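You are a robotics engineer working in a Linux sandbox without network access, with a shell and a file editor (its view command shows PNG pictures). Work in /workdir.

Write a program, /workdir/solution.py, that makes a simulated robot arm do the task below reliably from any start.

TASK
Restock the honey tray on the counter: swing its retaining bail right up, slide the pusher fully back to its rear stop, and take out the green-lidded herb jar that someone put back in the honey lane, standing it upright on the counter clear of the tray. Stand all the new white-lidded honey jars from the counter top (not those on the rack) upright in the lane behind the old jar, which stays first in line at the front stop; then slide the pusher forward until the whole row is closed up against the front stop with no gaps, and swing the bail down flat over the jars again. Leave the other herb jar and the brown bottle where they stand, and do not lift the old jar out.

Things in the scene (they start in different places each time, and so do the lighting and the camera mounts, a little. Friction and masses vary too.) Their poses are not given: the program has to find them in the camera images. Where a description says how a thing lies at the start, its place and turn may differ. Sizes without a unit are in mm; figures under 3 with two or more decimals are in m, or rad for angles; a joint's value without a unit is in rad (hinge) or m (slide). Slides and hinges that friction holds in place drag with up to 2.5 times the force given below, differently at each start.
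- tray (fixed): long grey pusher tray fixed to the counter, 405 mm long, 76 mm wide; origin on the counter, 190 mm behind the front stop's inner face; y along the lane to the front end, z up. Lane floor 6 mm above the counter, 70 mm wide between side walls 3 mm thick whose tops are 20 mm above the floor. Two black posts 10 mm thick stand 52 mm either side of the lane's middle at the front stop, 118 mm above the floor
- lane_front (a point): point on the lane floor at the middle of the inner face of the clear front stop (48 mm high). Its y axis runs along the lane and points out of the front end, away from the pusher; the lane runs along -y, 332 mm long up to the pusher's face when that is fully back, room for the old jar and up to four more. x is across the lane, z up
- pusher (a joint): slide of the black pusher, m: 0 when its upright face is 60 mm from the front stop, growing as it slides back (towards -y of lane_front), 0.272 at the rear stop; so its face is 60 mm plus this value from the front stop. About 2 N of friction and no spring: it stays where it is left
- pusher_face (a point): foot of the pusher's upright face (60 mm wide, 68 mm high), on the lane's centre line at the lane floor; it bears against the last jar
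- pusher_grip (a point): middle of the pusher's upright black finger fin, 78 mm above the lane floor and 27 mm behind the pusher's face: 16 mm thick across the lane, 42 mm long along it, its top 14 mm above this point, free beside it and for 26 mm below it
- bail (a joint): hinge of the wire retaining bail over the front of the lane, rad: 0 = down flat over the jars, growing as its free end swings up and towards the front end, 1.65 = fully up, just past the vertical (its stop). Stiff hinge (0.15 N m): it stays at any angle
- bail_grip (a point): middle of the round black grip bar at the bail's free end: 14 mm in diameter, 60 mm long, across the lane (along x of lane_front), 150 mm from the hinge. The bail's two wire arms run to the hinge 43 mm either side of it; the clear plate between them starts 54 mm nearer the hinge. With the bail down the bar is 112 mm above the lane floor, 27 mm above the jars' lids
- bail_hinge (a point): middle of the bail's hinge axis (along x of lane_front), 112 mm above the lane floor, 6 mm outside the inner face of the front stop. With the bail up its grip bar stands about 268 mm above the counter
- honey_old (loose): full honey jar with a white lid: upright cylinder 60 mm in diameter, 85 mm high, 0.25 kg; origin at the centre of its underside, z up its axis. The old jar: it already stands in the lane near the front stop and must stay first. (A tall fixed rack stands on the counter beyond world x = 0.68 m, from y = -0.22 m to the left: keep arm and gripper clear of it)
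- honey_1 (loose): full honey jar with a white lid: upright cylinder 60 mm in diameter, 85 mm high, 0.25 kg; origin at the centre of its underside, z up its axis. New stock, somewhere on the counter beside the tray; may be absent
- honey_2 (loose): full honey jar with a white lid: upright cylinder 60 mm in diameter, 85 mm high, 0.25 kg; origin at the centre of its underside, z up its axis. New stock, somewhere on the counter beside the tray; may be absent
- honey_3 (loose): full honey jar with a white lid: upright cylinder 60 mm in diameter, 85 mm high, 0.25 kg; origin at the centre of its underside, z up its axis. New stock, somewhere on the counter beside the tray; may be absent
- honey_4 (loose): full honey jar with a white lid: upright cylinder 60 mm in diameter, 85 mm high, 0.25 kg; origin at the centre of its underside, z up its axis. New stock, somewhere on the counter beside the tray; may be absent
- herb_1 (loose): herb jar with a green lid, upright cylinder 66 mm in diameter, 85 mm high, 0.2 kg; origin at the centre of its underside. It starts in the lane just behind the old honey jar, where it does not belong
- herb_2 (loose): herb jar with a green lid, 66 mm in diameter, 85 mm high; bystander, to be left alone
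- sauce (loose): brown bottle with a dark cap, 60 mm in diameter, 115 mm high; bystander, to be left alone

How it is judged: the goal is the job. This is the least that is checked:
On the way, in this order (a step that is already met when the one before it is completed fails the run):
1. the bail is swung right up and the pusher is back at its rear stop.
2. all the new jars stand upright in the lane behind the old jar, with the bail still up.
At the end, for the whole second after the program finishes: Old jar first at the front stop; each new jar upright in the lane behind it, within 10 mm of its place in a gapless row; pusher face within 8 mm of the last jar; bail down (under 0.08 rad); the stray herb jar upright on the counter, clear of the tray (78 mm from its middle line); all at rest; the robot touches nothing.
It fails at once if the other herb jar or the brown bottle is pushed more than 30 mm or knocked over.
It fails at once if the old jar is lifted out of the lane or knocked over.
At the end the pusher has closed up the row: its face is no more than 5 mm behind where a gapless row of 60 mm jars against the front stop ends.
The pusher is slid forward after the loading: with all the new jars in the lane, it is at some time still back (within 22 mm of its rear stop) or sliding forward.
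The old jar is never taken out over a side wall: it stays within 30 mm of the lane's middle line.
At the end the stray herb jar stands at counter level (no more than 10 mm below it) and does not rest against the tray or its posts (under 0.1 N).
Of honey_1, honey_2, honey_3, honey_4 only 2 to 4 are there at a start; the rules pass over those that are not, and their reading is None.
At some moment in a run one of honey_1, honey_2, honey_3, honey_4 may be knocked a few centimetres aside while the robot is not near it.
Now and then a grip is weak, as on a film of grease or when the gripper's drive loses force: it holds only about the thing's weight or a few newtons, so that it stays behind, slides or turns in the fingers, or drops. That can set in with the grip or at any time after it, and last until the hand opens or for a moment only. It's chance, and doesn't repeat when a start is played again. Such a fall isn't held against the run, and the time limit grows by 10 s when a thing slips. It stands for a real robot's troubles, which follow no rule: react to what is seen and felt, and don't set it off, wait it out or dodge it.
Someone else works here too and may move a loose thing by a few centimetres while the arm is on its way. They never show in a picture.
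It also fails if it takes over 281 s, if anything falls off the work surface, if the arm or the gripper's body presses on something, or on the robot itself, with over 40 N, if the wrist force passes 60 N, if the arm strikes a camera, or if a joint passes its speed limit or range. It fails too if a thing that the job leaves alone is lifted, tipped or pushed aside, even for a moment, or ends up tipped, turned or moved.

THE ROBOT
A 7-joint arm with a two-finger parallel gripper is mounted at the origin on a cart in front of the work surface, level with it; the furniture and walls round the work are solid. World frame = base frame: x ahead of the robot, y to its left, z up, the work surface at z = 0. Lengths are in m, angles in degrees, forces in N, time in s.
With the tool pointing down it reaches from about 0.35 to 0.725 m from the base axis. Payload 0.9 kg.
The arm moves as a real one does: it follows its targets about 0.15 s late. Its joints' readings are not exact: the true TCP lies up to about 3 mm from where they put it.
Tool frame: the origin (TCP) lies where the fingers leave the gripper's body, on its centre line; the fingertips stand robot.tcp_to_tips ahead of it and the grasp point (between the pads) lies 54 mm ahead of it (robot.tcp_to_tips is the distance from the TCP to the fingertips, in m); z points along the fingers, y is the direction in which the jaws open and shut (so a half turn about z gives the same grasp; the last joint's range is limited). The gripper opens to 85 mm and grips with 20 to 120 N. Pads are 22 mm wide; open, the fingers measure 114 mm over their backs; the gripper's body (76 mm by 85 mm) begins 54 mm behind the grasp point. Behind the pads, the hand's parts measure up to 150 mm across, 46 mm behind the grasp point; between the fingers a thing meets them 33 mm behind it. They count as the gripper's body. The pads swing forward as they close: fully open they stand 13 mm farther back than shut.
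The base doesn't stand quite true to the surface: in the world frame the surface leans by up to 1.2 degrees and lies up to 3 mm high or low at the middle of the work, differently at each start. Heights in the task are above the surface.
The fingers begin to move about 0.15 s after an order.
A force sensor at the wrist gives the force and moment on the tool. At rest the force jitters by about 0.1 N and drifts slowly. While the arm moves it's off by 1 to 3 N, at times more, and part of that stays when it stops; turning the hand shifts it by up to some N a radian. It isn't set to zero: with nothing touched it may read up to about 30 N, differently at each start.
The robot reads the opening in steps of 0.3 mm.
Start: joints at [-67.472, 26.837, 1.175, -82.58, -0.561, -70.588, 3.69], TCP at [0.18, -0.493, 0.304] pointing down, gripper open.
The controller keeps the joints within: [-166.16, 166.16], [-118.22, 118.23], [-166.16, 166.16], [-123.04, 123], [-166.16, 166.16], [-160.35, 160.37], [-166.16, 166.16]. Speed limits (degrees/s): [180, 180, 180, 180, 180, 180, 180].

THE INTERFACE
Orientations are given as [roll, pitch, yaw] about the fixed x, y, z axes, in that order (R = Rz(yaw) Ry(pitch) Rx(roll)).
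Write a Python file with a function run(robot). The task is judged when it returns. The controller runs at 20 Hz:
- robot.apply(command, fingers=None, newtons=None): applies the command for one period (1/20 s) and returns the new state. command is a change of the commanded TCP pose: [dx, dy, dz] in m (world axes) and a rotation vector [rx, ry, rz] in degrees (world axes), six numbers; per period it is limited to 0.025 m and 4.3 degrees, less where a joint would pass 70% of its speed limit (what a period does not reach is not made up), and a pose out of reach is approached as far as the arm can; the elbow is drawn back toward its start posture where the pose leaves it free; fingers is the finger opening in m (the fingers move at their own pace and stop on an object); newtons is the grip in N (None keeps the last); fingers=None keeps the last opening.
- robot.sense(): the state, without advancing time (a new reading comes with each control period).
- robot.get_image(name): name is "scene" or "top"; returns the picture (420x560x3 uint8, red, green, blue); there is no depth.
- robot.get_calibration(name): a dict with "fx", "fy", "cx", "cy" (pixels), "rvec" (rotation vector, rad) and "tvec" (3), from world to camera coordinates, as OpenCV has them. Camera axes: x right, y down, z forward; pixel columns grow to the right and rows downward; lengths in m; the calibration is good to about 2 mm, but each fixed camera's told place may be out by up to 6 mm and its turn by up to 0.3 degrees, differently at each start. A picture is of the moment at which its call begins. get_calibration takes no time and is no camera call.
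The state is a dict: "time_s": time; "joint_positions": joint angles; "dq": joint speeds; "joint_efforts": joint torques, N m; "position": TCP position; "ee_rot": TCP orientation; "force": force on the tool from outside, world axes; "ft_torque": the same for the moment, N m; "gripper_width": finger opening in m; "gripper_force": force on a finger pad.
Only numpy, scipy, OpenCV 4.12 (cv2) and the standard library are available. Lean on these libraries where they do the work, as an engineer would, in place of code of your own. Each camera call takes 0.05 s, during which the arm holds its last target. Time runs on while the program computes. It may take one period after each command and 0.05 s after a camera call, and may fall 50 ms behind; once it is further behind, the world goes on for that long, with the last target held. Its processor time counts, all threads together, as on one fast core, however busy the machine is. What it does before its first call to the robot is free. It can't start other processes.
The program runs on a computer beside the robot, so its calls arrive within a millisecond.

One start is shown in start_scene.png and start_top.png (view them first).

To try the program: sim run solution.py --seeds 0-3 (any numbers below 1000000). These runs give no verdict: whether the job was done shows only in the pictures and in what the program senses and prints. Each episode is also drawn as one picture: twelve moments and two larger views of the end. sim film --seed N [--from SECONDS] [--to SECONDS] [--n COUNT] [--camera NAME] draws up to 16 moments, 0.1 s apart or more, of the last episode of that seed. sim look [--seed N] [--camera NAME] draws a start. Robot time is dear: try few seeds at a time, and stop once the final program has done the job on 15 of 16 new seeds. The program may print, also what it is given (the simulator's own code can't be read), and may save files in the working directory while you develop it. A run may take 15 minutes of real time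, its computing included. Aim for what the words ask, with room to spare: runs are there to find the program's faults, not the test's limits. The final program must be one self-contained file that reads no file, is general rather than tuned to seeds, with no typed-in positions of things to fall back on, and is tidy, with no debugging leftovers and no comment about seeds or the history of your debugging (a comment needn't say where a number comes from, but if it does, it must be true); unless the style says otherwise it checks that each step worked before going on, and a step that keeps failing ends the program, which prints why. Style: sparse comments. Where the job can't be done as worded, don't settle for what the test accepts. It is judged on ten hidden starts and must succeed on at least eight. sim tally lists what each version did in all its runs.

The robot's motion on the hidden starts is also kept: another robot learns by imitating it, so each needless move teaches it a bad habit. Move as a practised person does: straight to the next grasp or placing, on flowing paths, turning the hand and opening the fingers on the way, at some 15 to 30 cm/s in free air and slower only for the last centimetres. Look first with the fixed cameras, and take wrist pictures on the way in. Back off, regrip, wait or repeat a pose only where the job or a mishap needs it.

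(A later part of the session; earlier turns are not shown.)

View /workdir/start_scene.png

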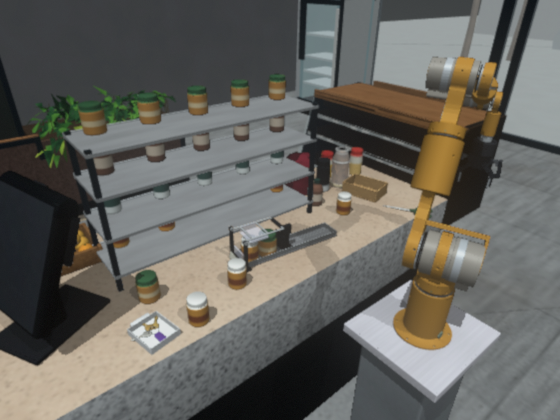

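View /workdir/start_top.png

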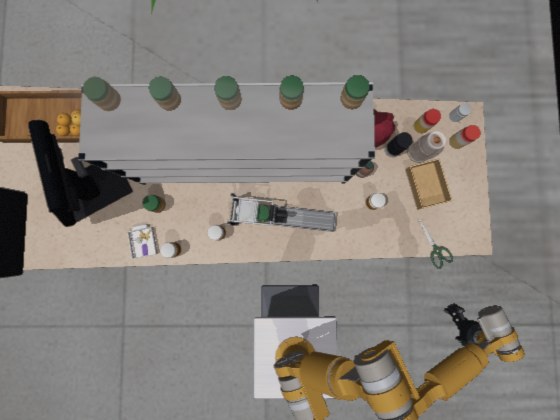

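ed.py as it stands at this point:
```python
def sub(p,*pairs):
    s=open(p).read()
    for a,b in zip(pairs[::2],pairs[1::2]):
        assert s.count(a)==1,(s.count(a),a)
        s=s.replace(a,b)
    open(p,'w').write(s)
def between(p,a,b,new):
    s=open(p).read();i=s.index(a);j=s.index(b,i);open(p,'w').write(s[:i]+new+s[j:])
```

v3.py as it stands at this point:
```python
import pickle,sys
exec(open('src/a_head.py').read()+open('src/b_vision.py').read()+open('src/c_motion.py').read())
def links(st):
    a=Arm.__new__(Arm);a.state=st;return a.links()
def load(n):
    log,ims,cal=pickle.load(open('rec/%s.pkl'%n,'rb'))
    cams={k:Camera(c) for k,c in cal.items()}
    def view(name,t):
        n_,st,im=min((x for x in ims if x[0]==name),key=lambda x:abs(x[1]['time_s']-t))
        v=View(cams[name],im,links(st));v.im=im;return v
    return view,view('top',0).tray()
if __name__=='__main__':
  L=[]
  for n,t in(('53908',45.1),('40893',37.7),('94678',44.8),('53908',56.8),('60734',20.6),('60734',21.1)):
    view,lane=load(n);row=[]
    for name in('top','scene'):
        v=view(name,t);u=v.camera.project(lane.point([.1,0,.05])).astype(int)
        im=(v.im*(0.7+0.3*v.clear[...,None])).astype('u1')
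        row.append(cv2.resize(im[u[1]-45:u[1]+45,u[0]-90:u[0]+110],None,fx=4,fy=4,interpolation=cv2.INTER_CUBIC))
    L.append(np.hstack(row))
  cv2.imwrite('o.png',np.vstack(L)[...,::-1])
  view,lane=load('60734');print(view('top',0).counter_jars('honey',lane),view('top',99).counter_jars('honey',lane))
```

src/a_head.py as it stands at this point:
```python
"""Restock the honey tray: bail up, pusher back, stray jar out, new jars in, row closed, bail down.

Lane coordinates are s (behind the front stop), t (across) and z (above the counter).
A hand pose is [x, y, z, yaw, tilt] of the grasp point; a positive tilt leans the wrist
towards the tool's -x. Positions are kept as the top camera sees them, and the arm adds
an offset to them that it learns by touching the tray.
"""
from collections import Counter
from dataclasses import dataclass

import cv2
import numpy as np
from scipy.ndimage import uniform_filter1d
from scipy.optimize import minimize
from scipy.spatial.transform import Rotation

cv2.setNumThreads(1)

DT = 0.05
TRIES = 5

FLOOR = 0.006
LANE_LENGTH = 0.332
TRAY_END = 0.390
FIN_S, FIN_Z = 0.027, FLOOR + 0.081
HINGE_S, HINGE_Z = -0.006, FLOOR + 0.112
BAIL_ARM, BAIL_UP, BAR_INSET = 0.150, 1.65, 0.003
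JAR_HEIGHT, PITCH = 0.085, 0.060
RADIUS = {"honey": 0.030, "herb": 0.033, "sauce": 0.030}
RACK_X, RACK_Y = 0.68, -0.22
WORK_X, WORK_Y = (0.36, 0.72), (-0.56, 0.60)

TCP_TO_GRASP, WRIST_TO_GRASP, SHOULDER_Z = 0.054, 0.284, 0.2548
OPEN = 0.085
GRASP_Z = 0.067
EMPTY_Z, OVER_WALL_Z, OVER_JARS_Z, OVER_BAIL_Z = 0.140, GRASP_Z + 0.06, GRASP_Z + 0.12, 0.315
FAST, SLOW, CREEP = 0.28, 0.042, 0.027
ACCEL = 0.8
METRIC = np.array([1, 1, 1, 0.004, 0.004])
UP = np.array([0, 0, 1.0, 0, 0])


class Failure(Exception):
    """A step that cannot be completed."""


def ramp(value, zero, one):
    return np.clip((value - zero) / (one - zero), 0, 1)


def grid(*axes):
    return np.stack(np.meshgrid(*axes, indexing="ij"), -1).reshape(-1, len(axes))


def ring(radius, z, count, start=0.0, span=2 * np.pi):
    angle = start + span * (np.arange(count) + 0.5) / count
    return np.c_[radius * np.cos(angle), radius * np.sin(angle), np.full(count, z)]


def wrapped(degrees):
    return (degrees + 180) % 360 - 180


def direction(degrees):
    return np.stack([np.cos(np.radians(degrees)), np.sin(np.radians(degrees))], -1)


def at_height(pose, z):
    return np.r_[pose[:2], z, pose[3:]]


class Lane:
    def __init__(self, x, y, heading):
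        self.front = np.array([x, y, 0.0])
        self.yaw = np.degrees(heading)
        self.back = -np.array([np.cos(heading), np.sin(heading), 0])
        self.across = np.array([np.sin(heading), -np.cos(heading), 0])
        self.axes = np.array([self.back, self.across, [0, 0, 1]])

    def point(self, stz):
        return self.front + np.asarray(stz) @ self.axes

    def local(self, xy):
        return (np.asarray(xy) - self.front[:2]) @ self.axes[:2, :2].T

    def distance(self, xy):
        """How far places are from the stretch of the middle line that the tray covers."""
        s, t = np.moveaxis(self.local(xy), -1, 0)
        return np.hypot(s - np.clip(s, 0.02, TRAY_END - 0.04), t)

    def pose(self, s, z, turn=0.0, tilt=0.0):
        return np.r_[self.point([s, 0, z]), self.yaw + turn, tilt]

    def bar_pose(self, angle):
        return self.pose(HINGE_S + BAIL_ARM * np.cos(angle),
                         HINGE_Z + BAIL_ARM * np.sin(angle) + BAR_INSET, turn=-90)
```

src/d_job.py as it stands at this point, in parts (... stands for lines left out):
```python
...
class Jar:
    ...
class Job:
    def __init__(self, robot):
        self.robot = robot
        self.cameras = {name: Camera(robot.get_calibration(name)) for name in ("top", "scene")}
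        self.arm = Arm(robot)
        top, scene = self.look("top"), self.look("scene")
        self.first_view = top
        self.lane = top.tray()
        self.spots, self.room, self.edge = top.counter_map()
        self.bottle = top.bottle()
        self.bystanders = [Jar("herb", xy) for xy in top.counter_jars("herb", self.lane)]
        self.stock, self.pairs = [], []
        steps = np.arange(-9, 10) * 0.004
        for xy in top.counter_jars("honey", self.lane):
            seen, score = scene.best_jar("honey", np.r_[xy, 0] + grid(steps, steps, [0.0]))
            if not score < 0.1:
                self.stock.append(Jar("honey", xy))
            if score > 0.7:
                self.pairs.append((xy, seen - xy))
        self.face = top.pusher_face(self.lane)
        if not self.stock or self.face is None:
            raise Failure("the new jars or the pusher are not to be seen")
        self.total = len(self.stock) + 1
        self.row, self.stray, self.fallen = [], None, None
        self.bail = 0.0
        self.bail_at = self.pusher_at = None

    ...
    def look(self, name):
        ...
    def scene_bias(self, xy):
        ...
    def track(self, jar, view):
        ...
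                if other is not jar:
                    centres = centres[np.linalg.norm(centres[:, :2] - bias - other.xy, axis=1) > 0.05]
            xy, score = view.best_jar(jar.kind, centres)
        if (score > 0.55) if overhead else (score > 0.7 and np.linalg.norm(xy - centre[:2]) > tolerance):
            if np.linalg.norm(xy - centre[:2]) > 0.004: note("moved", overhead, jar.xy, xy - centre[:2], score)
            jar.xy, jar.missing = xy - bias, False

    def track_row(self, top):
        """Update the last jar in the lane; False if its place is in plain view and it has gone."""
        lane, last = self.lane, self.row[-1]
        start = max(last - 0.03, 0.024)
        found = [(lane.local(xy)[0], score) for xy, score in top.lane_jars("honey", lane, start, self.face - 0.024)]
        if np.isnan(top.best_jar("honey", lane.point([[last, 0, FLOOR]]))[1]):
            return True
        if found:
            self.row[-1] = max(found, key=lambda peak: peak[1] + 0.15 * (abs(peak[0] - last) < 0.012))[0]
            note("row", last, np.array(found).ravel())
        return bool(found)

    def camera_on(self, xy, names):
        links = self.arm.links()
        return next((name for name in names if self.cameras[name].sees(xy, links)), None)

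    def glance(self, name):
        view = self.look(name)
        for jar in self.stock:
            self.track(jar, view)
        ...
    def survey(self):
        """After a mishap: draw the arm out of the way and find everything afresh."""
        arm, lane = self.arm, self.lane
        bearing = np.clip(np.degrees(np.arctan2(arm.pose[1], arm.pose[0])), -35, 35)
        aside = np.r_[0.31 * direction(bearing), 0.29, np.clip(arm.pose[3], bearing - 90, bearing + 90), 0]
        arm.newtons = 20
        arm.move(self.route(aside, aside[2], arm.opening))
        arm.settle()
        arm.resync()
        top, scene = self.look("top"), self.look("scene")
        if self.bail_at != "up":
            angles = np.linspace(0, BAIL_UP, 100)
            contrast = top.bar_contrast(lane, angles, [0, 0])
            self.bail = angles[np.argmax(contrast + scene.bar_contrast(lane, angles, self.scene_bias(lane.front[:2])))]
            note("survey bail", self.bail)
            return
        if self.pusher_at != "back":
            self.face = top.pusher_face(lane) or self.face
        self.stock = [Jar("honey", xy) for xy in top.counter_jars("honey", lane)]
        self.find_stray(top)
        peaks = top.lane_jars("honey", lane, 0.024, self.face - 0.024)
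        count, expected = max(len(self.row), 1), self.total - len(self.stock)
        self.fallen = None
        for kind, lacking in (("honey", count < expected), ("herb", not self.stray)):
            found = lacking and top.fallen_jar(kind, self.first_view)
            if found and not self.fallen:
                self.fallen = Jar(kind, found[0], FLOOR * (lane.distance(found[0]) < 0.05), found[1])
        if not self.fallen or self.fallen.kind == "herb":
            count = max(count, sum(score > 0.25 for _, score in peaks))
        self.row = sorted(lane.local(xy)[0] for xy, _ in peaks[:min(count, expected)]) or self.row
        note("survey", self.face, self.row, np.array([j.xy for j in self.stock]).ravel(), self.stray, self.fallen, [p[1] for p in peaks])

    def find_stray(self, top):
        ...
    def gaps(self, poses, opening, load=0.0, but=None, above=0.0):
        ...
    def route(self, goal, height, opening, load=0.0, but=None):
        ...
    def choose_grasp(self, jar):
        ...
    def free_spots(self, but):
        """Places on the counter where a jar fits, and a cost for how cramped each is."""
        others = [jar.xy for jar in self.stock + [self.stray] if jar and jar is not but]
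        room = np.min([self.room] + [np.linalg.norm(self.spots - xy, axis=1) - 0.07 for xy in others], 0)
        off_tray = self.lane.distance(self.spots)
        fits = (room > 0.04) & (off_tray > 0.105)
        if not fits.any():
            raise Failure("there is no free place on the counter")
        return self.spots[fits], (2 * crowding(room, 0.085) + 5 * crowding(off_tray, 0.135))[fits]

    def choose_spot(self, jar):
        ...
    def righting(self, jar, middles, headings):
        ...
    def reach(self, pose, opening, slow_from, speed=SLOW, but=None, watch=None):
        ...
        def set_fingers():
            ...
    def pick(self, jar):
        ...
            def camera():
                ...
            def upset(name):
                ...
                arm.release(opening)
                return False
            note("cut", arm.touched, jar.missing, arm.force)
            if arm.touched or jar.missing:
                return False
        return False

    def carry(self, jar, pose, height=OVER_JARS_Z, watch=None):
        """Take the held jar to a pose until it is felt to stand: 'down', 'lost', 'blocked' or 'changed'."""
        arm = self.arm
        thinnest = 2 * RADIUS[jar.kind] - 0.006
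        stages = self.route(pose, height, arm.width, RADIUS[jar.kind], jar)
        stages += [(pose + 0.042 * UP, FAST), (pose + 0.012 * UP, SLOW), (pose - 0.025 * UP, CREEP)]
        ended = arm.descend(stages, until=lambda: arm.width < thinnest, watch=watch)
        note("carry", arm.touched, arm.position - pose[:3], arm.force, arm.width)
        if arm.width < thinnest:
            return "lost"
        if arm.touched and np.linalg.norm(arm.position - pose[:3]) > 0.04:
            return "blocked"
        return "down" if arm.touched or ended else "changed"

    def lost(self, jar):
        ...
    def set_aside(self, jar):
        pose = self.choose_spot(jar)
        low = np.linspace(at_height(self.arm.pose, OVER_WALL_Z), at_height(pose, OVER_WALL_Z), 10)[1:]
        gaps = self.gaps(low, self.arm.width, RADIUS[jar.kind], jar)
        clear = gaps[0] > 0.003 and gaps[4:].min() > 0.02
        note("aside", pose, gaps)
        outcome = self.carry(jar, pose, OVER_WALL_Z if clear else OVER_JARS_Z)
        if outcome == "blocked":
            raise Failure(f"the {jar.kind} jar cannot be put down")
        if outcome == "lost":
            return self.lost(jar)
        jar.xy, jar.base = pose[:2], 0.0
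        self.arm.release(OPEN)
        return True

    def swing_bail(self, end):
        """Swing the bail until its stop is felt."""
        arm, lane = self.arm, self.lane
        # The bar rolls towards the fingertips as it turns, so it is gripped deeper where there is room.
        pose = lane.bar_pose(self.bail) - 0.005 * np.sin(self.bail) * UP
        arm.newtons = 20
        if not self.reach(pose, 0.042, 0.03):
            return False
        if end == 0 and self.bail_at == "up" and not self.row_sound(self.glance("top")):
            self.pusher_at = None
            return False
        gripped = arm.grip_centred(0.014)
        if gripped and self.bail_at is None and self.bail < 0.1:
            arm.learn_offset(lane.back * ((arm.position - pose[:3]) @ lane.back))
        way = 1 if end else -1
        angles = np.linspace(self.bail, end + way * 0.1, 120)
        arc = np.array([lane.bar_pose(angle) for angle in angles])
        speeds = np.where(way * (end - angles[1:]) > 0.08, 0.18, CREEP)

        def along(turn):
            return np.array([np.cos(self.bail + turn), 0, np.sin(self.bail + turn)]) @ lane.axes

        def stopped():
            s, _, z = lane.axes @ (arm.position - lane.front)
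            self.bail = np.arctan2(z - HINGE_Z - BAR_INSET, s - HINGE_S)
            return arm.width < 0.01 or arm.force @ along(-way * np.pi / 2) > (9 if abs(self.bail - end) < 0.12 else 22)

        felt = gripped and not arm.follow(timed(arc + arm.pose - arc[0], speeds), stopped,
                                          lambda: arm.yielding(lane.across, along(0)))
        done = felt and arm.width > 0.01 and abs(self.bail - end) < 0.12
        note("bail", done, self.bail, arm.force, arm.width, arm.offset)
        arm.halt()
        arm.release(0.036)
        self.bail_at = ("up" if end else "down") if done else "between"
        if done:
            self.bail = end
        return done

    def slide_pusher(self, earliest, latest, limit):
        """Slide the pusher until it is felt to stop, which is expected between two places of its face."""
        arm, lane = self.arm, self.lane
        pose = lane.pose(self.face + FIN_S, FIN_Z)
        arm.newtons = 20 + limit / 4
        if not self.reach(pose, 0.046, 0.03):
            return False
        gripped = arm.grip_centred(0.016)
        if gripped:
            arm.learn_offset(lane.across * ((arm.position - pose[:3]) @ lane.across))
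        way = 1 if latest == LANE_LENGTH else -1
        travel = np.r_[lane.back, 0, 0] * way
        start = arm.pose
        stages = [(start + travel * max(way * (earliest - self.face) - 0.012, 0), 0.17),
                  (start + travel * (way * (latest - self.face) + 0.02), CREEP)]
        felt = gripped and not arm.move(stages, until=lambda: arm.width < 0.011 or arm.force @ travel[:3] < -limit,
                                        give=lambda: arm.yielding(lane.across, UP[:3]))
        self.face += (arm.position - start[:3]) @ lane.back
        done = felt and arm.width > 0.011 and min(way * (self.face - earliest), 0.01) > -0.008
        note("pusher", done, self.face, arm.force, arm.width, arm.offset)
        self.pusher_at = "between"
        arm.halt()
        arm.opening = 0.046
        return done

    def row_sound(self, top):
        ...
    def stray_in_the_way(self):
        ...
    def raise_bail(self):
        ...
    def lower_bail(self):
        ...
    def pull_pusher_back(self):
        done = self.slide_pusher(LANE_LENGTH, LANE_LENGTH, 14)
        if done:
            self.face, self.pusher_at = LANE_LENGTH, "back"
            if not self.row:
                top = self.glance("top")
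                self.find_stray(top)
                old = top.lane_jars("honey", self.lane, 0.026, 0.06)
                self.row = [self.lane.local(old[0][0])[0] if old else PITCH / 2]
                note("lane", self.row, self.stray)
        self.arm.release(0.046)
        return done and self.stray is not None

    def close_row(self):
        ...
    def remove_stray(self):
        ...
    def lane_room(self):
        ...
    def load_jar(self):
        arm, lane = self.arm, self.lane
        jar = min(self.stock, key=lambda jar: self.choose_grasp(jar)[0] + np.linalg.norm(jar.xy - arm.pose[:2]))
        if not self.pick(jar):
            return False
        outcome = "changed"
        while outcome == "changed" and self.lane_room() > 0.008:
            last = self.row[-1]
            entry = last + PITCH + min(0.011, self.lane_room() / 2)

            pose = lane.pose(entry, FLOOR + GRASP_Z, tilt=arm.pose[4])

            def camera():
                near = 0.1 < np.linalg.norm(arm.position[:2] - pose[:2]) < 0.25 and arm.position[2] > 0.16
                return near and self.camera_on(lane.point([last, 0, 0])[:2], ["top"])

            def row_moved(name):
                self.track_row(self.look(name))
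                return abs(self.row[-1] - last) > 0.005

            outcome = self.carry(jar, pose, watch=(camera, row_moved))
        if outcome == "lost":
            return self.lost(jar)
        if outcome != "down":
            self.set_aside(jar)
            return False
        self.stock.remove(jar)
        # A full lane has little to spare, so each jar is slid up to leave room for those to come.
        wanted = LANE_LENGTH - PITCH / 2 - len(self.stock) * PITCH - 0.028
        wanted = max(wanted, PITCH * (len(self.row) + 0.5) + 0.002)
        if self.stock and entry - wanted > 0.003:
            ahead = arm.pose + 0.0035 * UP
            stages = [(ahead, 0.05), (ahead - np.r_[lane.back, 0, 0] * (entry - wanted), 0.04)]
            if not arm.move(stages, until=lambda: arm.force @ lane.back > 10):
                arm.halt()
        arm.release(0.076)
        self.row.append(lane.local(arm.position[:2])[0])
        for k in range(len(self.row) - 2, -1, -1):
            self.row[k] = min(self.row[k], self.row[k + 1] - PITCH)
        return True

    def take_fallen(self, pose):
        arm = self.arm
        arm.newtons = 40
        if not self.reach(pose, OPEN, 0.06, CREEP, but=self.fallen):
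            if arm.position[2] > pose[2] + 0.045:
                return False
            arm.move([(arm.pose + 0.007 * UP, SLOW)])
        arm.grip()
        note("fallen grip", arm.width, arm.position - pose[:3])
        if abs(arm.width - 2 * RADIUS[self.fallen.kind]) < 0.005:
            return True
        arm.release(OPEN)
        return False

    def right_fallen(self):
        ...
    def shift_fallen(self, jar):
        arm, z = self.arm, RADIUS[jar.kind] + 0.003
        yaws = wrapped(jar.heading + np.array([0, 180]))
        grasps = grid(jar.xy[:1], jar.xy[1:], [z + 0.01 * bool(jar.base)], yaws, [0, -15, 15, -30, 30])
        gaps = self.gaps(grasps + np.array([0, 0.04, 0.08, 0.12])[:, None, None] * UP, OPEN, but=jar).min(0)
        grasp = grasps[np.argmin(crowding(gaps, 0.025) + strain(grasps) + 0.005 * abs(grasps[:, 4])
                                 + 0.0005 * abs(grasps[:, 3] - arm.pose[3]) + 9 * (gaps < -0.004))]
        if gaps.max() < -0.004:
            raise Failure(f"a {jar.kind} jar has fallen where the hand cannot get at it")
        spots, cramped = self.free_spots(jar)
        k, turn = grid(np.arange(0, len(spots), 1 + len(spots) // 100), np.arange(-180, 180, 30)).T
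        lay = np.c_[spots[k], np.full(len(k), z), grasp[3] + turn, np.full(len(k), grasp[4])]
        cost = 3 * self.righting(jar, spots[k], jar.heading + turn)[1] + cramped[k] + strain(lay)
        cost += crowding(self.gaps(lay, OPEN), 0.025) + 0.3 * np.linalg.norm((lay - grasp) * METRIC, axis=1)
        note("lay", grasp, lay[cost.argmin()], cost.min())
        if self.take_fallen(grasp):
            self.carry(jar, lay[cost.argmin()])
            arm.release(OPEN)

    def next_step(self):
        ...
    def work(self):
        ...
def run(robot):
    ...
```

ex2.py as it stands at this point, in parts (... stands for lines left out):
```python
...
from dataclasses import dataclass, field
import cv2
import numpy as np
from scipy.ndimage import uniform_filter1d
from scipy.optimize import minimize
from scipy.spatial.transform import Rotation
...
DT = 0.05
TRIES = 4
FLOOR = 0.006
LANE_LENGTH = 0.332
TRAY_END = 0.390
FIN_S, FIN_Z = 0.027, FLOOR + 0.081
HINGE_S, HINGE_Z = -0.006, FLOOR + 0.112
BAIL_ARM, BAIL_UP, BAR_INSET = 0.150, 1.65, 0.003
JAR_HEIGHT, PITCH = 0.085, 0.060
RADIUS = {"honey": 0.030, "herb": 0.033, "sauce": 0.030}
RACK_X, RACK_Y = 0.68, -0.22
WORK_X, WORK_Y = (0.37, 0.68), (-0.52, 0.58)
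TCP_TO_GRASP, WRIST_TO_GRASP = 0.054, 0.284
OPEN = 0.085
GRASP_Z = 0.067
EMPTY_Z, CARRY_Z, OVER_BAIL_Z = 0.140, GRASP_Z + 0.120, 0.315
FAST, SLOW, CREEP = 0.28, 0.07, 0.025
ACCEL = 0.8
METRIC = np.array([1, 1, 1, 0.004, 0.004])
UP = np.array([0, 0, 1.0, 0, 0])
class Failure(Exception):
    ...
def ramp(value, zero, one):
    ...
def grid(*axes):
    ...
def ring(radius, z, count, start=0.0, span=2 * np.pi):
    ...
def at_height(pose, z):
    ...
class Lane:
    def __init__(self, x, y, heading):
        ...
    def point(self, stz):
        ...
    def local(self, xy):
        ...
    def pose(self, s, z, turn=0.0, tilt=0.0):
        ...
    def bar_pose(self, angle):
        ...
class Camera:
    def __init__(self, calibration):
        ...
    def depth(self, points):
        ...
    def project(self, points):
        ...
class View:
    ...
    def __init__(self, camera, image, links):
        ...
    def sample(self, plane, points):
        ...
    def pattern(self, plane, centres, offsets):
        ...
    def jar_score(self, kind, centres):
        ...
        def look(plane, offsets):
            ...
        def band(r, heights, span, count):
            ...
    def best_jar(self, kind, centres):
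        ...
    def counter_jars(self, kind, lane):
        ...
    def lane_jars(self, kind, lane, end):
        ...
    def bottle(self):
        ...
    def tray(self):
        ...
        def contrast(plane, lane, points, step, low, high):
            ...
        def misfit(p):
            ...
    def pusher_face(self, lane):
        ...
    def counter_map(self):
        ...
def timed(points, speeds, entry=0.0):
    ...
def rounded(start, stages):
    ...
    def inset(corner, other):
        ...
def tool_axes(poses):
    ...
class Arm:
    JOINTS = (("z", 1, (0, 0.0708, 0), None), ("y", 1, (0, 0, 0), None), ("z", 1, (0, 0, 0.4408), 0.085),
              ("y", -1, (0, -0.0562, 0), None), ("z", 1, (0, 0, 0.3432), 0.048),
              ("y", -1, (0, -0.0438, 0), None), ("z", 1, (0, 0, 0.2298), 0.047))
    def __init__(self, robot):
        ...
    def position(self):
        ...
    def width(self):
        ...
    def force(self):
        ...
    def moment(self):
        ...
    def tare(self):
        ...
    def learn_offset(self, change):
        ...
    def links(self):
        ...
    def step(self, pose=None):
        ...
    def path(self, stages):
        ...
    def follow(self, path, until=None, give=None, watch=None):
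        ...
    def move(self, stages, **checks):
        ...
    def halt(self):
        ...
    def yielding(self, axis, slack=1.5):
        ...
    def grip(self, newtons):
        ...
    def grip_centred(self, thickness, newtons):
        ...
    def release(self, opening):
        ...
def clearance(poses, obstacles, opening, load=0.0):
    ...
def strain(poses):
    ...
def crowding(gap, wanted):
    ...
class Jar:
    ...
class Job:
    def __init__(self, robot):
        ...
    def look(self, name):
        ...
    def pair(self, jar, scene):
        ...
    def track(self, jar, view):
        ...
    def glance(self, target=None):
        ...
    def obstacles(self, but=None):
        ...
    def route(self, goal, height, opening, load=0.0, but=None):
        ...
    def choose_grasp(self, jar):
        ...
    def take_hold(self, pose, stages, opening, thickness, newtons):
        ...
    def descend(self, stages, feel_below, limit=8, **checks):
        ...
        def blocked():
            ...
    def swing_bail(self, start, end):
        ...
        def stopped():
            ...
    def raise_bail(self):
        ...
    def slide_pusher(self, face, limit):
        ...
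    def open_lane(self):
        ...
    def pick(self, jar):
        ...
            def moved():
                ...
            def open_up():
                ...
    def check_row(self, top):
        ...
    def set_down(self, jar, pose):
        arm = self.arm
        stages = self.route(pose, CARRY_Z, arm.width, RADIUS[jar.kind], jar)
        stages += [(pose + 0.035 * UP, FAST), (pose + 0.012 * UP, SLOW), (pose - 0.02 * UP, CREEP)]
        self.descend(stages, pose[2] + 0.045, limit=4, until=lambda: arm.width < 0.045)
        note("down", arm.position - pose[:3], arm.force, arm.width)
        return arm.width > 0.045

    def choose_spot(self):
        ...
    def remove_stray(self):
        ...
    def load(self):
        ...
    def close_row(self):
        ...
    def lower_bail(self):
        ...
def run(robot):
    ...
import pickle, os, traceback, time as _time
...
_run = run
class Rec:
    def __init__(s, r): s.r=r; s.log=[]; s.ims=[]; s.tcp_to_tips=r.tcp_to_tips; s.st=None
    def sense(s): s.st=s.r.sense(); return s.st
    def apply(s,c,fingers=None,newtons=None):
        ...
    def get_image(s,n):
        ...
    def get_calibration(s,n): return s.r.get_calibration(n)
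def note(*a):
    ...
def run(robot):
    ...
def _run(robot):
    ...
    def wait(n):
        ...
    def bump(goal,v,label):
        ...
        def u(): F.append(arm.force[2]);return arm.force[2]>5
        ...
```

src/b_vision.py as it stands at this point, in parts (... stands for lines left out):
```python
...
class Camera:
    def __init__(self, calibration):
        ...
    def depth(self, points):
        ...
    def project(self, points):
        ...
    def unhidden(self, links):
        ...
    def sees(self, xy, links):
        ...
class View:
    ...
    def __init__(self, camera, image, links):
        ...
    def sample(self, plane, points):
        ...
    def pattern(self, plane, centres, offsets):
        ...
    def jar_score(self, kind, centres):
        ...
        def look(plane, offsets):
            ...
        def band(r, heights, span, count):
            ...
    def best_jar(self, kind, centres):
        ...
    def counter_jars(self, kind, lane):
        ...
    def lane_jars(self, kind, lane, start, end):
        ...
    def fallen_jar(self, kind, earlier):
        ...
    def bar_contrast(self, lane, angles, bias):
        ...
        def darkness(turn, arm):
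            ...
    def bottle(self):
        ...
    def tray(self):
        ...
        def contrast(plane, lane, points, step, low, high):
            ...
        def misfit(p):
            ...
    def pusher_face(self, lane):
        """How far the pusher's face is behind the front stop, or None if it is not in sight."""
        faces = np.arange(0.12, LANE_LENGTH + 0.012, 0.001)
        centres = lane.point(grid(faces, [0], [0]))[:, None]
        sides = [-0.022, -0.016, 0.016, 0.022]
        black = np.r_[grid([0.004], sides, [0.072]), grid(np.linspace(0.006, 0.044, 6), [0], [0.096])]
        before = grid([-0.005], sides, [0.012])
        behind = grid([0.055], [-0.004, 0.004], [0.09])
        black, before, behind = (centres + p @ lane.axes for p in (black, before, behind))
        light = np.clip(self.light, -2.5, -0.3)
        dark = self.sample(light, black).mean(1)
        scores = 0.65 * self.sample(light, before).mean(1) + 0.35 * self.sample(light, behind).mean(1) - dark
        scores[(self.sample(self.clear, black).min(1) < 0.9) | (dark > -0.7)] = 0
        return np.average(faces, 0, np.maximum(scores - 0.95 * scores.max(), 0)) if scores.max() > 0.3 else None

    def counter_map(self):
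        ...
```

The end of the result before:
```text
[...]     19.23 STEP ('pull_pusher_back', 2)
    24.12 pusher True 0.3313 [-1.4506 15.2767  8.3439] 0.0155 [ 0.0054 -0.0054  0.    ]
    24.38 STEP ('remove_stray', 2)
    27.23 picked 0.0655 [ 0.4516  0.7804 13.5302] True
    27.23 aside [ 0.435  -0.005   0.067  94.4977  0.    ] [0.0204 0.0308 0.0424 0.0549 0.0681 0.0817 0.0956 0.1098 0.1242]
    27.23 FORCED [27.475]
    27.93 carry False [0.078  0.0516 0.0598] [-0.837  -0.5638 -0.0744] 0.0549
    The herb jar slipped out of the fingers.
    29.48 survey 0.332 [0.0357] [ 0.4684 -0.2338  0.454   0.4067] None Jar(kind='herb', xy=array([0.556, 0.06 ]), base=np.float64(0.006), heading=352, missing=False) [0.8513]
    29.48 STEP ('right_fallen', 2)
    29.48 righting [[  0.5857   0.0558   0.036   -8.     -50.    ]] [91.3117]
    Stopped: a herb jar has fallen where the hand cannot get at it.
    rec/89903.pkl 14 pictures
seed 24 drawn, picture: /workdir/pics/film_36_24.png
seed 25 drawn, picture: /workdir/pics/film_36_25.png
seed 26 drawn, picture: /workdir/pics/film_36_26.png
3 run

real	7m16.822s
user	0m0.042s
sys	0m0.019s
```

```bash
cd /workdir; python3 - <<'E'
from ed import *
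sub('src/a_head.py','EMPTY_Z, OVER_WALL_Z, OVER_JARS_Z, OVER_BAIL_Z = 0.140, GRASP_Z + 0.06, GRASP_Z + 0.12, 0.315','EMPTY_Z, CARRY_Z, OVER_BAIL_Z = 0.140, GRASP_Z + 0.12, 0.315')
p='src/d_job.py'
between(p,'        low = np.linspace','        if outcome == "blocked"','        outcome = self.carry(jar, pose)\n')
sub(p,'height=OVER_JARS_Z, ','','self.route(pose, height,','self.route(pose, CARRY_Z,','watch=(camera, row_moved)','(camera, row_moved)')
between(p,'    def track_row','    def camera_on','''    def track_row(self, top):
        """Update the last jar in the lane; False if its place is in plain view and it has gone."""
        lane, last = self.lane, self.row[-1]
        if np.isnan(top.best_jar("honey", lane.point([[last, 0, FLOOR]]))[1]):
            return True
        # The raised bail may cover much of the old jar, so only a clear sight of that one counts.
        only_old = len(self.row) == 1
        peaks = top.lane_jars("honey", lane, max(last - 0.03, 0.026), min(last + 0.09, LANE_LENGTH - 0.024))
        found = [(lane.local(xy)[0], score) for xy, score in peaks if score > 0.4 or not only_old]
        if found:
            self.row[-1] = max(found, key=lambda peak: peak[1] + 0.15 * (abs(peak[0] - last) < 0.012))[0]
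            note("row", last, np.array(found).ravel())
        return only_old or bool(found)

''')
sub(p,'''        peaks = top.lane_jars("honey", lane, 0.024, self.face - 0.024)
        count, expected = max(len(self.row), 1), self.total - len(self.stock)
''','''        peaks = top.lane_jars("honey", lane, 0.084, max(self.face - 0.024, 0.09))
        count, expected = len(self.row) - 1, max(self.total - 1 - len(self.stock), 0)
''',
'self.row = sorted(lane.local(xy)[0] for xy, _ in peaks[:min(count, expected)]) or self.row','self.row[1:] = sorted(lane.local(xy)[0] for xy, _ in peaks[:min(count, expected)])',
'self.row, self.stray, self.fallen = [], None, None','self.row = [PITCH / 2 + 0.006]\n        self.stray = self.fallen = None',
'''            if not self.row:
                top = self.glance("top")
                self.find_stray(top)
                old = top.lane_jars("honey", self.lane, 0.026, 0.06)
                self.row = [self.lane.local(old[0][0])[0] if old else PITCH / 2]
''','''            if not self.stray:
                top = self.glance("top")
                self.find_stray(top)
                self.track_row(top)
''',
'return done and self.stray is not None','return done and self.stray is not None',
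'done = felt and arm.width > 0.01 and abs(self.bail - end) < 0.12','''# Well past the stop it is the fingertips that have met a lid, the bar having slid.
        done = felt and arm.width > 0.01 and -0.12 < way * (self.bail - end) < (0.1 if end else 0.045)''')
between(p,'        yaws = wrapped(jar.heading','        if gaps.max()','''        on_walls = abs(direction(jar.heading) @ self.lane.across[:2]) > 0.5
        height = z + (0.026 if on_walls else 0.01) * bool(jar.base)
        # Coming down off-centre rolls the jar away from a neighbour that leaves no room for a finger.
        options = grid(wrapped(jar.heading + np.array([0, 180])), [0, -15, 15, -30, 30], np.arange(-4, 5) * 0.008)
        yaw, tilt, aside = options.T
        grasps = np.c_[jar.xy + aside[:, None] * direction(yaw + 90), np.full(len(yaw), height), yaw, tilt]
        gaps = self.gaps(grasps + np.array([0, 0.04, 0.08, 0.12])[:, None, None] * UP, OPEN, but=jar).min(0)
        effort = 0.005 * abs(tilt) + 0.0005 * abs(yaw - arm.pose[3]) + 80 * abs(aside) + strain(grasps)
        grasp = grasps[np.argmin(effort + crowding(gaps, 0.025) + 9 * (gaps < -0.004))]
''')
E
cat src/[a-e]_*.py > dev.py; sed 's/DROPS={}/DROPS={1:1.0,4:1.3}/' dev.py > drop.py;  (sim run drop.py --seeds 22 > d.log 2>&1 &) ; time sim run dev.py --seeds 30-32 2>&1 | grep -v ' route 0 \|STEP'; sleep 20; grep -v ' route \| grasp ' d.log
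```

```text
seed 30: ran (63.2 s, 0.2 s of it while the program computed)
  peaks (forces smoothed over 0.04 s; joint_speed as a share of its limit): {'wrist_N': 28.51, 'joint_speed': 0.37}
  printed:
    6.70 bail True 1.6582 [  4.8141 -11.05     5.5718] 0.0131 [-0.0001  0.002   0.    ]
    6.95 route 3 0.0278 0.4911
    12.40 pusher True 0.3272 [-4.9606 14.5086  3.5649] 0.0155 [0.003  0.0021 0.    ]
    12.45 row 0.036 [0.0344 0.6359]
    12.45 lane [0.0344] Jar(kind='herb', xy=array([ 0.5231, -0.0013]), base=0.006, heading=0.0, missing=False)
    12.70 grasp [ 0.5231 -0.0013  0.073  92.3638  0.    ] 0.085 0.0
    15.55 picked 0.0655 [-1.6795  0.9621 16.1785] True
    19.25 carry True [ 0.0005 -0.001   0.0034] [-3.3216  2.4379 21.5395] 0.0655
    19.45 grasp [  0.4273  -0.2285   0.067  112.3638   0.    ] 0.085 0.0725
    21.75 row 0.0344 [0.0333 0.495 ]
    22.10 picked 0.0593 [0.7589 0.4464 9.7002] True
    22.90 row 0.0333 [0.0333 0.4966]
    23.30 row 0.0333 [0.034  0.5284]
    25.50 carry True [ 0.0004 -0.0005 -0.0001] [-4.5503  1.1637 23.1127] 0.0593
    26.10 grasp [ 0.4658  0.3038  0.067  92.3638  0.    ] 0.085 0.0
    26.10 route 36 0.0258 0.461
    29.40 row 0.0946 [0.0947 0.6708]
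    29.75 picked 0.0593 [-0.4915  0.2734 11.4199] True
    29.75 route 42 0.0245 0.5404
    31.20 row 0.0947 [0.0948 0.6756]
    33.60 carry True [ 0.0003 -0.0003  0.0052] [-4.4484  2.5444 24.0662] 0.0593
    34.25 grasp [ 0.5701 -0.4211  0.067  92.3638  0.    ] 0.085 0.1208
    37.30 row 0.155 [0.1537 0.6633]
    37.65 picked 0.0597 [-0.2493  0.948   8.7744] True
    38.70 row 0.1537 [0.1529 0.342 ]
    39.10 row 0.1529 [0.1534 0.6025]
    41.25 carry True [ 0.0001 -0.0006 -0.0007] [-4.0493  2.6743 22.5264] 0.0593
    41.85 grasp [ 0.5117  0.4703  0.067  92.3638  0.    ] 0.085 0.0
    41.85 route 36 0.0365 0.6744
    46.00 row 0.2144 [0.2143 0.6386]
    46.35 picked 0.0593 [ 0.3156  0.0575 10.4058] True
    46.35 route 42 0.0245 0.8107
    48.85 row 0.2143 [0.2144 0.6402]
    51.10 carry True [ 0.0006 -0.0006  0.0075] [-3.5681  2.2956 22.2492] 0.0593
    54.85 pusher True 0.299 [  6.4261 -23.8296  -8.6285] 0.0155 [0.0025 0.0021 0.    ]
    55.10 route 6 0.0263 0.598
    58.40 sound [0.7845 0.8451 0.8471 0.9484] 0.2961 Jar(kind='herb', xy=array([ 0.4363, -0.3638]), base=0.0, heading=0.0, missing=False)
    60.95 bail True 0.0266 [-1.8127  4.7168 19.1782] 0.0131 [0.0025 0.0021 0.    ]
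    The tray is restocked.
    rec/96363.pkl 32 pictures
seed 31: ran (48.76 s, 0.26 s of it while the program computed)
  peaks (forces smoothed over 0.04 s; joint_speed as a share of its limit): {'wrist_N': 35.44, 'joint_speed': 0.4}; upsets: ['honey_1 was moved 18 mm at 20.3 s', 'honey_4 knocked at 36.8 s']
  printed:
    6.41 bail True 1.6385 [ 0.9442 -9.0315  6.5271] 0.0131 [-0.    -0.003  0.   ]
    6.66 route 3 0.0293 0.4653
    12.36 pusher True 0.3245 [-3.6651 14.7555  2.9547] 0.0159 [-0.0077 -0.003   0.    ]
    12.41 row 0.036 [0.0417 0.7782]
    12.41 lane [0.0417] Jar(kind='herb', xy=array([ 0.4685, -0.0547]), base=0.006, heading=0.0, missing=False)
    12.66 grasp [ 0.4685 -0.0547  0.073  89.8309  0.    ] 0.085 0.0
    15.51 picked 0.0655 [-0.0489  2.3247 14.605 ] True
    18.81 carry True [ 0.0009 -0.0007  0.0033] [-2.9022  1.2383 20.5179] 0.0655
    19.01 grasp [ 0.5385  0.2627  0.067  89.8309  0.    ] 0.085 0.0
    19.01 route 62 0.03 0.6051
    20.46 moved True [0.5384 0.2626] [0.0004 0.0183] 0.9733
    20.46 cut False False [0.0629 0.796  0.8936]
    20.46 grasp [ 0.5388  0.2809  0.067  89.8309  0.    ] 0.085 0.0
    22.91 row 0.0417 [0.0386 0.5652]
    23.26 picked 0.0597 [0.9065 0.873  5.6604] True
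    23.26 route 64 0.0304 0.5729
    24.71 row 0.0386 [0.0387 0.5658]
    27.76 carry True [ 0.0003 -0.0004 -0.0031] [-4.4342  2.8359 31.7294] 0.0597
    27.96 grasp [ 0.5964 -0.3989  0.067  29.8309 10.    ] 0.085 0.2
    31.26 row 0.11 [0.1087 0.6108]
    31.61 picked 0.0593 [-1.5443  1.0034  9.8053] True
    32.66 row 0.1087 [0.1088 0.6132]
    33.06 row 0.1088 [0.1088 0.6139]
    35.41 carry True [ 0.0001  0.     -0.0004] [-5.0133  1.8343 30.3462] 0.0593
    40.56 pusher True 0.1796 [  4.0868 -24.2445  -8.545 ] 0.0155 [-0.0096 -0.003   0.    ]
    40.81 route 6 0.0263 0.5334
    43.86 sound [   nan 0.9263] 0.1746 Jar(kind='herb', xy=array([ 0.5983, -0.1248]), base=0.0, heading=0.0, missing=False)
    46.51 bail True 0.0246 [-2.8612  8.4166 32.0415] 0.0131 [-0.0096 -0.003   0.    ]
    The tray is restocked.
    rec/82598.pkl 21 pictures
seed 32: ran (47.07 s, 0.37 s of it while the program computed)
  peaks (forces smoothed over 0.04 s; joint_speed as a share of its limit): {'wrist_N': 33.48, 'joint_speed': 0.39}; upsets: ['honey_2 knocked at 27.8 s']
  printed:
    7.07 bail True 1.647 [ 0.2117 -9.6258  4.6465] 0.0131 [-0.0009 -0.013   0.    ]
    7.32 route 3 0.0291 0.4856
    12.87 pusher True 0.3314 [-1.6995 14.9432  1.7451] 0.0155 [-0.0021 -0.013   0.    ]
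    12.92 row 0.036 [0.0305 0.6515]
    12.92 lane [0.0305] Jar(kind='herb', xy=array([0.45  , 0.1243]), base=0.006, heading=0.0, missing=False)
    13.17 grasp [ 0.45    0.1243  0.073  86.06    0.    ] 0.085 0.0
    16.02 picked 0.0655 [-0.425   1.3301 15.3378] True
    19.02 carry True [ 0.0006 -0.0003  0.0022] [-2.4982  0.8725 19.1863] 0.0655
    19.22 grasp [ 0.4792  0.3629  0.067  86.06    0.    ] 0.085 0.0
    19.22 route 61 0.0236 0.4597
    22.32 row 0.0305 [0.0305 0.6477]
    22.67 picked 0.0593 [0.514  0.5965 8.5542] True
    22.67 route 60 0.0205 0.5447
    23.47 row 0.0305 [0.0304 0.6485]
    23.87 row 0.0304 [0.0304 0.6507]
    26.47 carry True [ 0.0005 -0.0002  0.0005] [-5.8017  0.7744 34.8661] 0.0593
    26.67 grasp [ 0.4896 -0.2452  0.067  86.06    0.    ] 0.085 0.0
    29.77 row 0.1017 [0.0934 0.5973]
    30.12 picked 0.0593 [ 0.0259  1.0292 10.8187] True
    31.22 row 0.0934 [0.0933 0.6087]
    31.62 row 0.0933 [0.0934 0.5962]
    33.72 carry True [ 0.0005 -0.0003  0.0002] [-5.6139  1.147  33.6298] 0.0593
    38.87 pusher True 0.1797 [ -0.7496 -25.4051  -3.3062] 0.0155 [-0.0028 -0.0129  0.    ]
    39.12 route 6 0.0263 0.5335
    42.17 sound [0.6964 0.7075] 0.1796 Jar(kind='herb', xy=array([0.584 , 0.1152]), base=0.0, heading=0.0, missing=False)
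    44.82 bail True 0.0159 [-2.6959  3.8549 10.8472] 0.0131 [-0.0028 -0.0129  0.    ]
    The tray is restocked.
    rec/88817.pkl 23 pictures
seed 30 drawn, picture: /workdir/pics/film_40_30.png
seed 31 drawn, picture: /workdir/pics/film_40_31.png
seed 32 drawn, picture: /workdir/pics/film_40_32.png
3 run
seed 22: stopped at 46.75 s: the force at the wrist passed 60 N (46.75 s, 0.26 s of it while the program computed)
  peaks (forces smoothed over 0.04 s; joint_speed as a share of its limit): {'wrist_N': 62.47, 'joint_speed': 0.39}
  printed:
    0.05 STEP ('raise_bail', 4)
    6.72 bail True 1.6513 [  0.9587 -10.6122   6.2761] 0.0131 [-0.0001  0.0011  0.    ]
    6.97 STEP ('pull_pusher_back', 4)
    13.03 pusher True 0.3325 [ 1.2355 15.9896  7.41  ] 0.0155 [0.0002 0.0011 0.    ]
    13.07 row 0.036 [0.0315 0.5838]
    13.07 lane [0.0315] Jar(kind='herb', xy=array([0.4563, 0.0578]), base=0.006, heading=0.0, missing=False)
    13.32 STEP ('remove_stray', 4)
    16.23 picked 0.0655 [ 0.3522  1.4361 11.6767] True
    16.23 FORCED [17.225]
    17.68 carry False [-0.0336 -0.0112  0.1204] [ 0.6264 -0.2911 -0.0236] 0.0549
    The herb jar slipped out of the fingers.
    19.73 survey 0.332 [0.0315] [ 0.5715  0.3963  0.4813  0.3265  0.658  -0.2822  0.4176 -0.3217] Jar(kind='herb', xy=array([0.5464, 0.0692]), base=0.0, heading=0.0, missing=False) None []
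    19.73 STEP ('load_jar', 4)
    23.02 row 0.0315 [0.0318 0.6501]
    23.38 picked 0.0593 [ 0.0014  1.3563 10.8039] True
    24.27 row 0.0318 [0.0318 0.6679]
    24.68 row 0.0318 [0.0313 0.5295]
    27.07 carry True [ 0.0002 -0.0002  0.0024] [-4.2694  2.3437 33.8326] 0.0593
    27.62 STEP ('load_jar', 3)
    31.18 row 0.0945 [0.093  0.6735]
    31.52 picked 0.0593 [ 0.6068  0.2057 10.8557] True
    33.02 row 0.093 [0.0935 0.7904]
    35.42 carry True [ 0.0003 -0.001   0.004 ] [-5.3587  2.5662 33.8762] 0.0593
    36.02 STEP ('load_jar', 2)
    38.92 row 0.1554 [0.1539 0.6422]
    39.27 picked 0.0597 [ 1.2953  1.5695 13.464 ] True
    39.27 FORCED [40.575]
    40.17 row 0.1539 [0.154  0.6403]
    40.58 row 0.154 [0.1541 0.643 ]
    41.08 carry False [ 0.0009 -0.0058  0.0923] [-0.2959 -0.5792  0.0533] 0.0466
    The honey jar slipped out of the fingers.
    42.62 survey 0.332 [0.0313 0.093  0.1551] [ 0.658  -0.2822] Jar(kind='herb', xy=array([0.5464, 0.0691]), base=0.0, heading=0.0, missing=False) Jar(kind='honey', xy=array([ 0.458, -0.054]), base=np.float64(0.006), heading=4, missing=False) [0.7346 0.7086]
    42.62 STEP ('right_fallen', 1)
    42.62 righting [[  0.4879  -0.0519   0.033    4.     -50.    ]] [20.0251]
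    42.62 lay [ 0.4602 -0.0859  0.059   4.     15.    ] [ 0.51  -0.38   0.033 64.    15.   ] 0.2992
seed 22 drawn, picture: /workdir/pics/film_38_22.png
1 run

real	4m56.726s
user	0m0.084s
sys	0m0.021s
```

```bash
cd /workdir; python3 - <<'E'
from ed import *
p='src/d_job.py'
between(p,'        # Coming down off-centre','        if gaps.max()','''        grasps = grid(jar.xy[:1], jar.xy[1:], [height], wrapped(jar.heading + np.array([0, 180])), [0, -15, 15, -30, 30])
        gaps = self.gaps(grasps + np.array([0, 0.04, 0.08, 0.12])[:, None, None] * UP, OPEN, but=jar).min(0)
        effort = 0.005 * abs(grasps[:, 4]) + 0.0005 * abs(grasps[:, 3] - arm.pose[3]) + strain(grasps)
        grasp = grasps[np.argmin(effort + crowding(gaps, 0.025) + 9 * (gaps < -0.004))]
''')
sub(p,'pose[2] + 0.045:','pose[2] + 0.016:','(2 * crowding(room, 0.085) + 5 * crowding(off_tray, 0.135))','(1.5 * crowding(room, 0.075) + 4 * crowding(off_tray, 0.13))','room > 0.04','room > 0.048',
'- 0.012, 0), 0.17)','- 0.015, 0), 0.17)','min(way * (self.face - earliest), 0.01) > -0.008','way * (self.face - earliest) > -0.012')
sub('src/b_vision.py','grid([0.004], sides, [0.072])','grid([0.004], sides, [0.012, 0.072])')
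E
cat > v7.py <<'E'
exec(open('v3.py').read().split("if __name__")[0])
np.set_printoptions(precision=4,suppress=True,linewidth=200)
for n,off,t in(('96363',(.003,.002),22),('82598',(-.0077,-.003),23),('88817',(-.002,-.013),22.5),('93169',(.0026,.0034),28),('23905',(-.0035,-.0036),30),('81339',(-.0045,-.0038),29),('67982',(0,-.0044),30),('53908',(-.0024,.0027),21.8)):
    view,lane=load(n);log=pickle.load(open('rec/%s.pkl'%n,'rb'))[0]
    S=[l[0] for l in log];E=np.array([s['ee_rot'] for s in S]);T=np.array([s['time_s'] for s in S]);W=np.array([s['gripper_width'] for s in S])
    P=np.c_[np.array([s['position'] for s in S])+Rotation.from_euler('xyz',E,degrees=True).apply([0,0,.054])-[*off,0],E[:,2],-E[:,1]]
    ob=[[*lane.point([s,t_,0])[:2],r,z] for s,t_,r,z in [(-.018,a,.008,.275) for a in np.linspace(-.04,.04,7)]+[(-.006,a,.008,.124) for a in(-.052,.052)]]
    m=(T>13)&(T<T[-1]-7)
    g=np.array([clearance(p,ob,(9,9),w,.03*(.055<w<.067)) for p,w in zip(P[m],W[m])]);r=np.array([clearance(p,np.zeros((0,4)),(.68-off[0],-.22-off[1]),w) for p,w in zip(P,W)])
    Q=np.array([s['joint_positions'] for s in S])
    print(n,lane.front[:2],'face',view('top',0).pusher_face(lane),view('top',t).pusher_face(lane),'bail gap %.3f@%.1f rack %.3f'%(g.min(),T[m][g.argmin()],r.min()),abs(Q).max(0).round())
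E
python3 v7.py
```

```text
96363 [0.5205 0.1076] face 0.19662382409367407 None bail gap 0.021@31.3 rack 0.038 [ 67.  60.  17. 116.  10.  81. 136.]
82598 [0.4686 0.0503] face 0.1540046646268392 0.32422478450244 bail gap 0.027@25.2 rack 0.029 [ 67.  58.  15. 107.  10.  77. 120.]
88817 [0.4581 0.2345] face 0.19819477754407397 0.33022707098803683 bail gap 0.015@24.0 rack 0.028 [ 67.  46.  18. 116.   8.  79. 112.]
93169 [0.4499 0.0104] face 0.1504374164660098 0.3295822970717894 bail gap -0.004@55.3 rack 0.023 [ 67.  74.  23. 117.  43.  98. 123.]
23905 [0.5584 0.1927] face 0.1650233304096289 0.32948428057160484 bail gap 0.023@24.1 rack 0.024 [ 67.  53.  18. 109.  16.  86. 115.]
81339 [0.5885 0.1487] face 0.1873316109900693 0.32965542292023103 bail gap 0.025@23.1 rack 0.023 [ 67.  53.  20. 109.  16.  88. 118.]
67982 [0.5141 0.2307] face 0.17805503797103311 0.32996306913347573 bail gap 0.021@31.9 rack 0.021 [ 67.  54.  17. 112.   9.  84. 129.]
53908 [0.431  0.1388] face 0.200164748148203 0.33233721114110565 bail gap 0.024@27.7 rack 0.026 [ 67.  52.  17. 113.  14.  76. 127.]
```

```bash
cd /workdir; cat > v8.py <<'E'
exec(open('v3.py').read().split("if __name__")[0])
L=[]
for n in('82598','93169','64347','88817'):
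    view,lane=load(n);row=[]
    for t in(0,23):
        v=view('top',t);S,T=np.meshgrid(np.arange(-.04,.42,.0005),np.arange(-.07,.07,.0005))
        uv=v.camera.project(lane.point(np.stack([S,T,0*S+(.118 if t==0 else .026)],-1)))
        o=cv2.remap(v.im,uv,None,cv2.INTER_CUBIC)
        for s in((-.006,.137,.151) if t==0 else (0,.39)): x=int((s+.04)/.0005);cv2.line(o,(x,0),(x,280),(255,0,0))
        row.append(o)
    L.append(np.hstack(row))
cv2.imwrite('o.png',np.vstack(L)[...,::-1])
E
python3 v8.py
```

View /workdir/o.png

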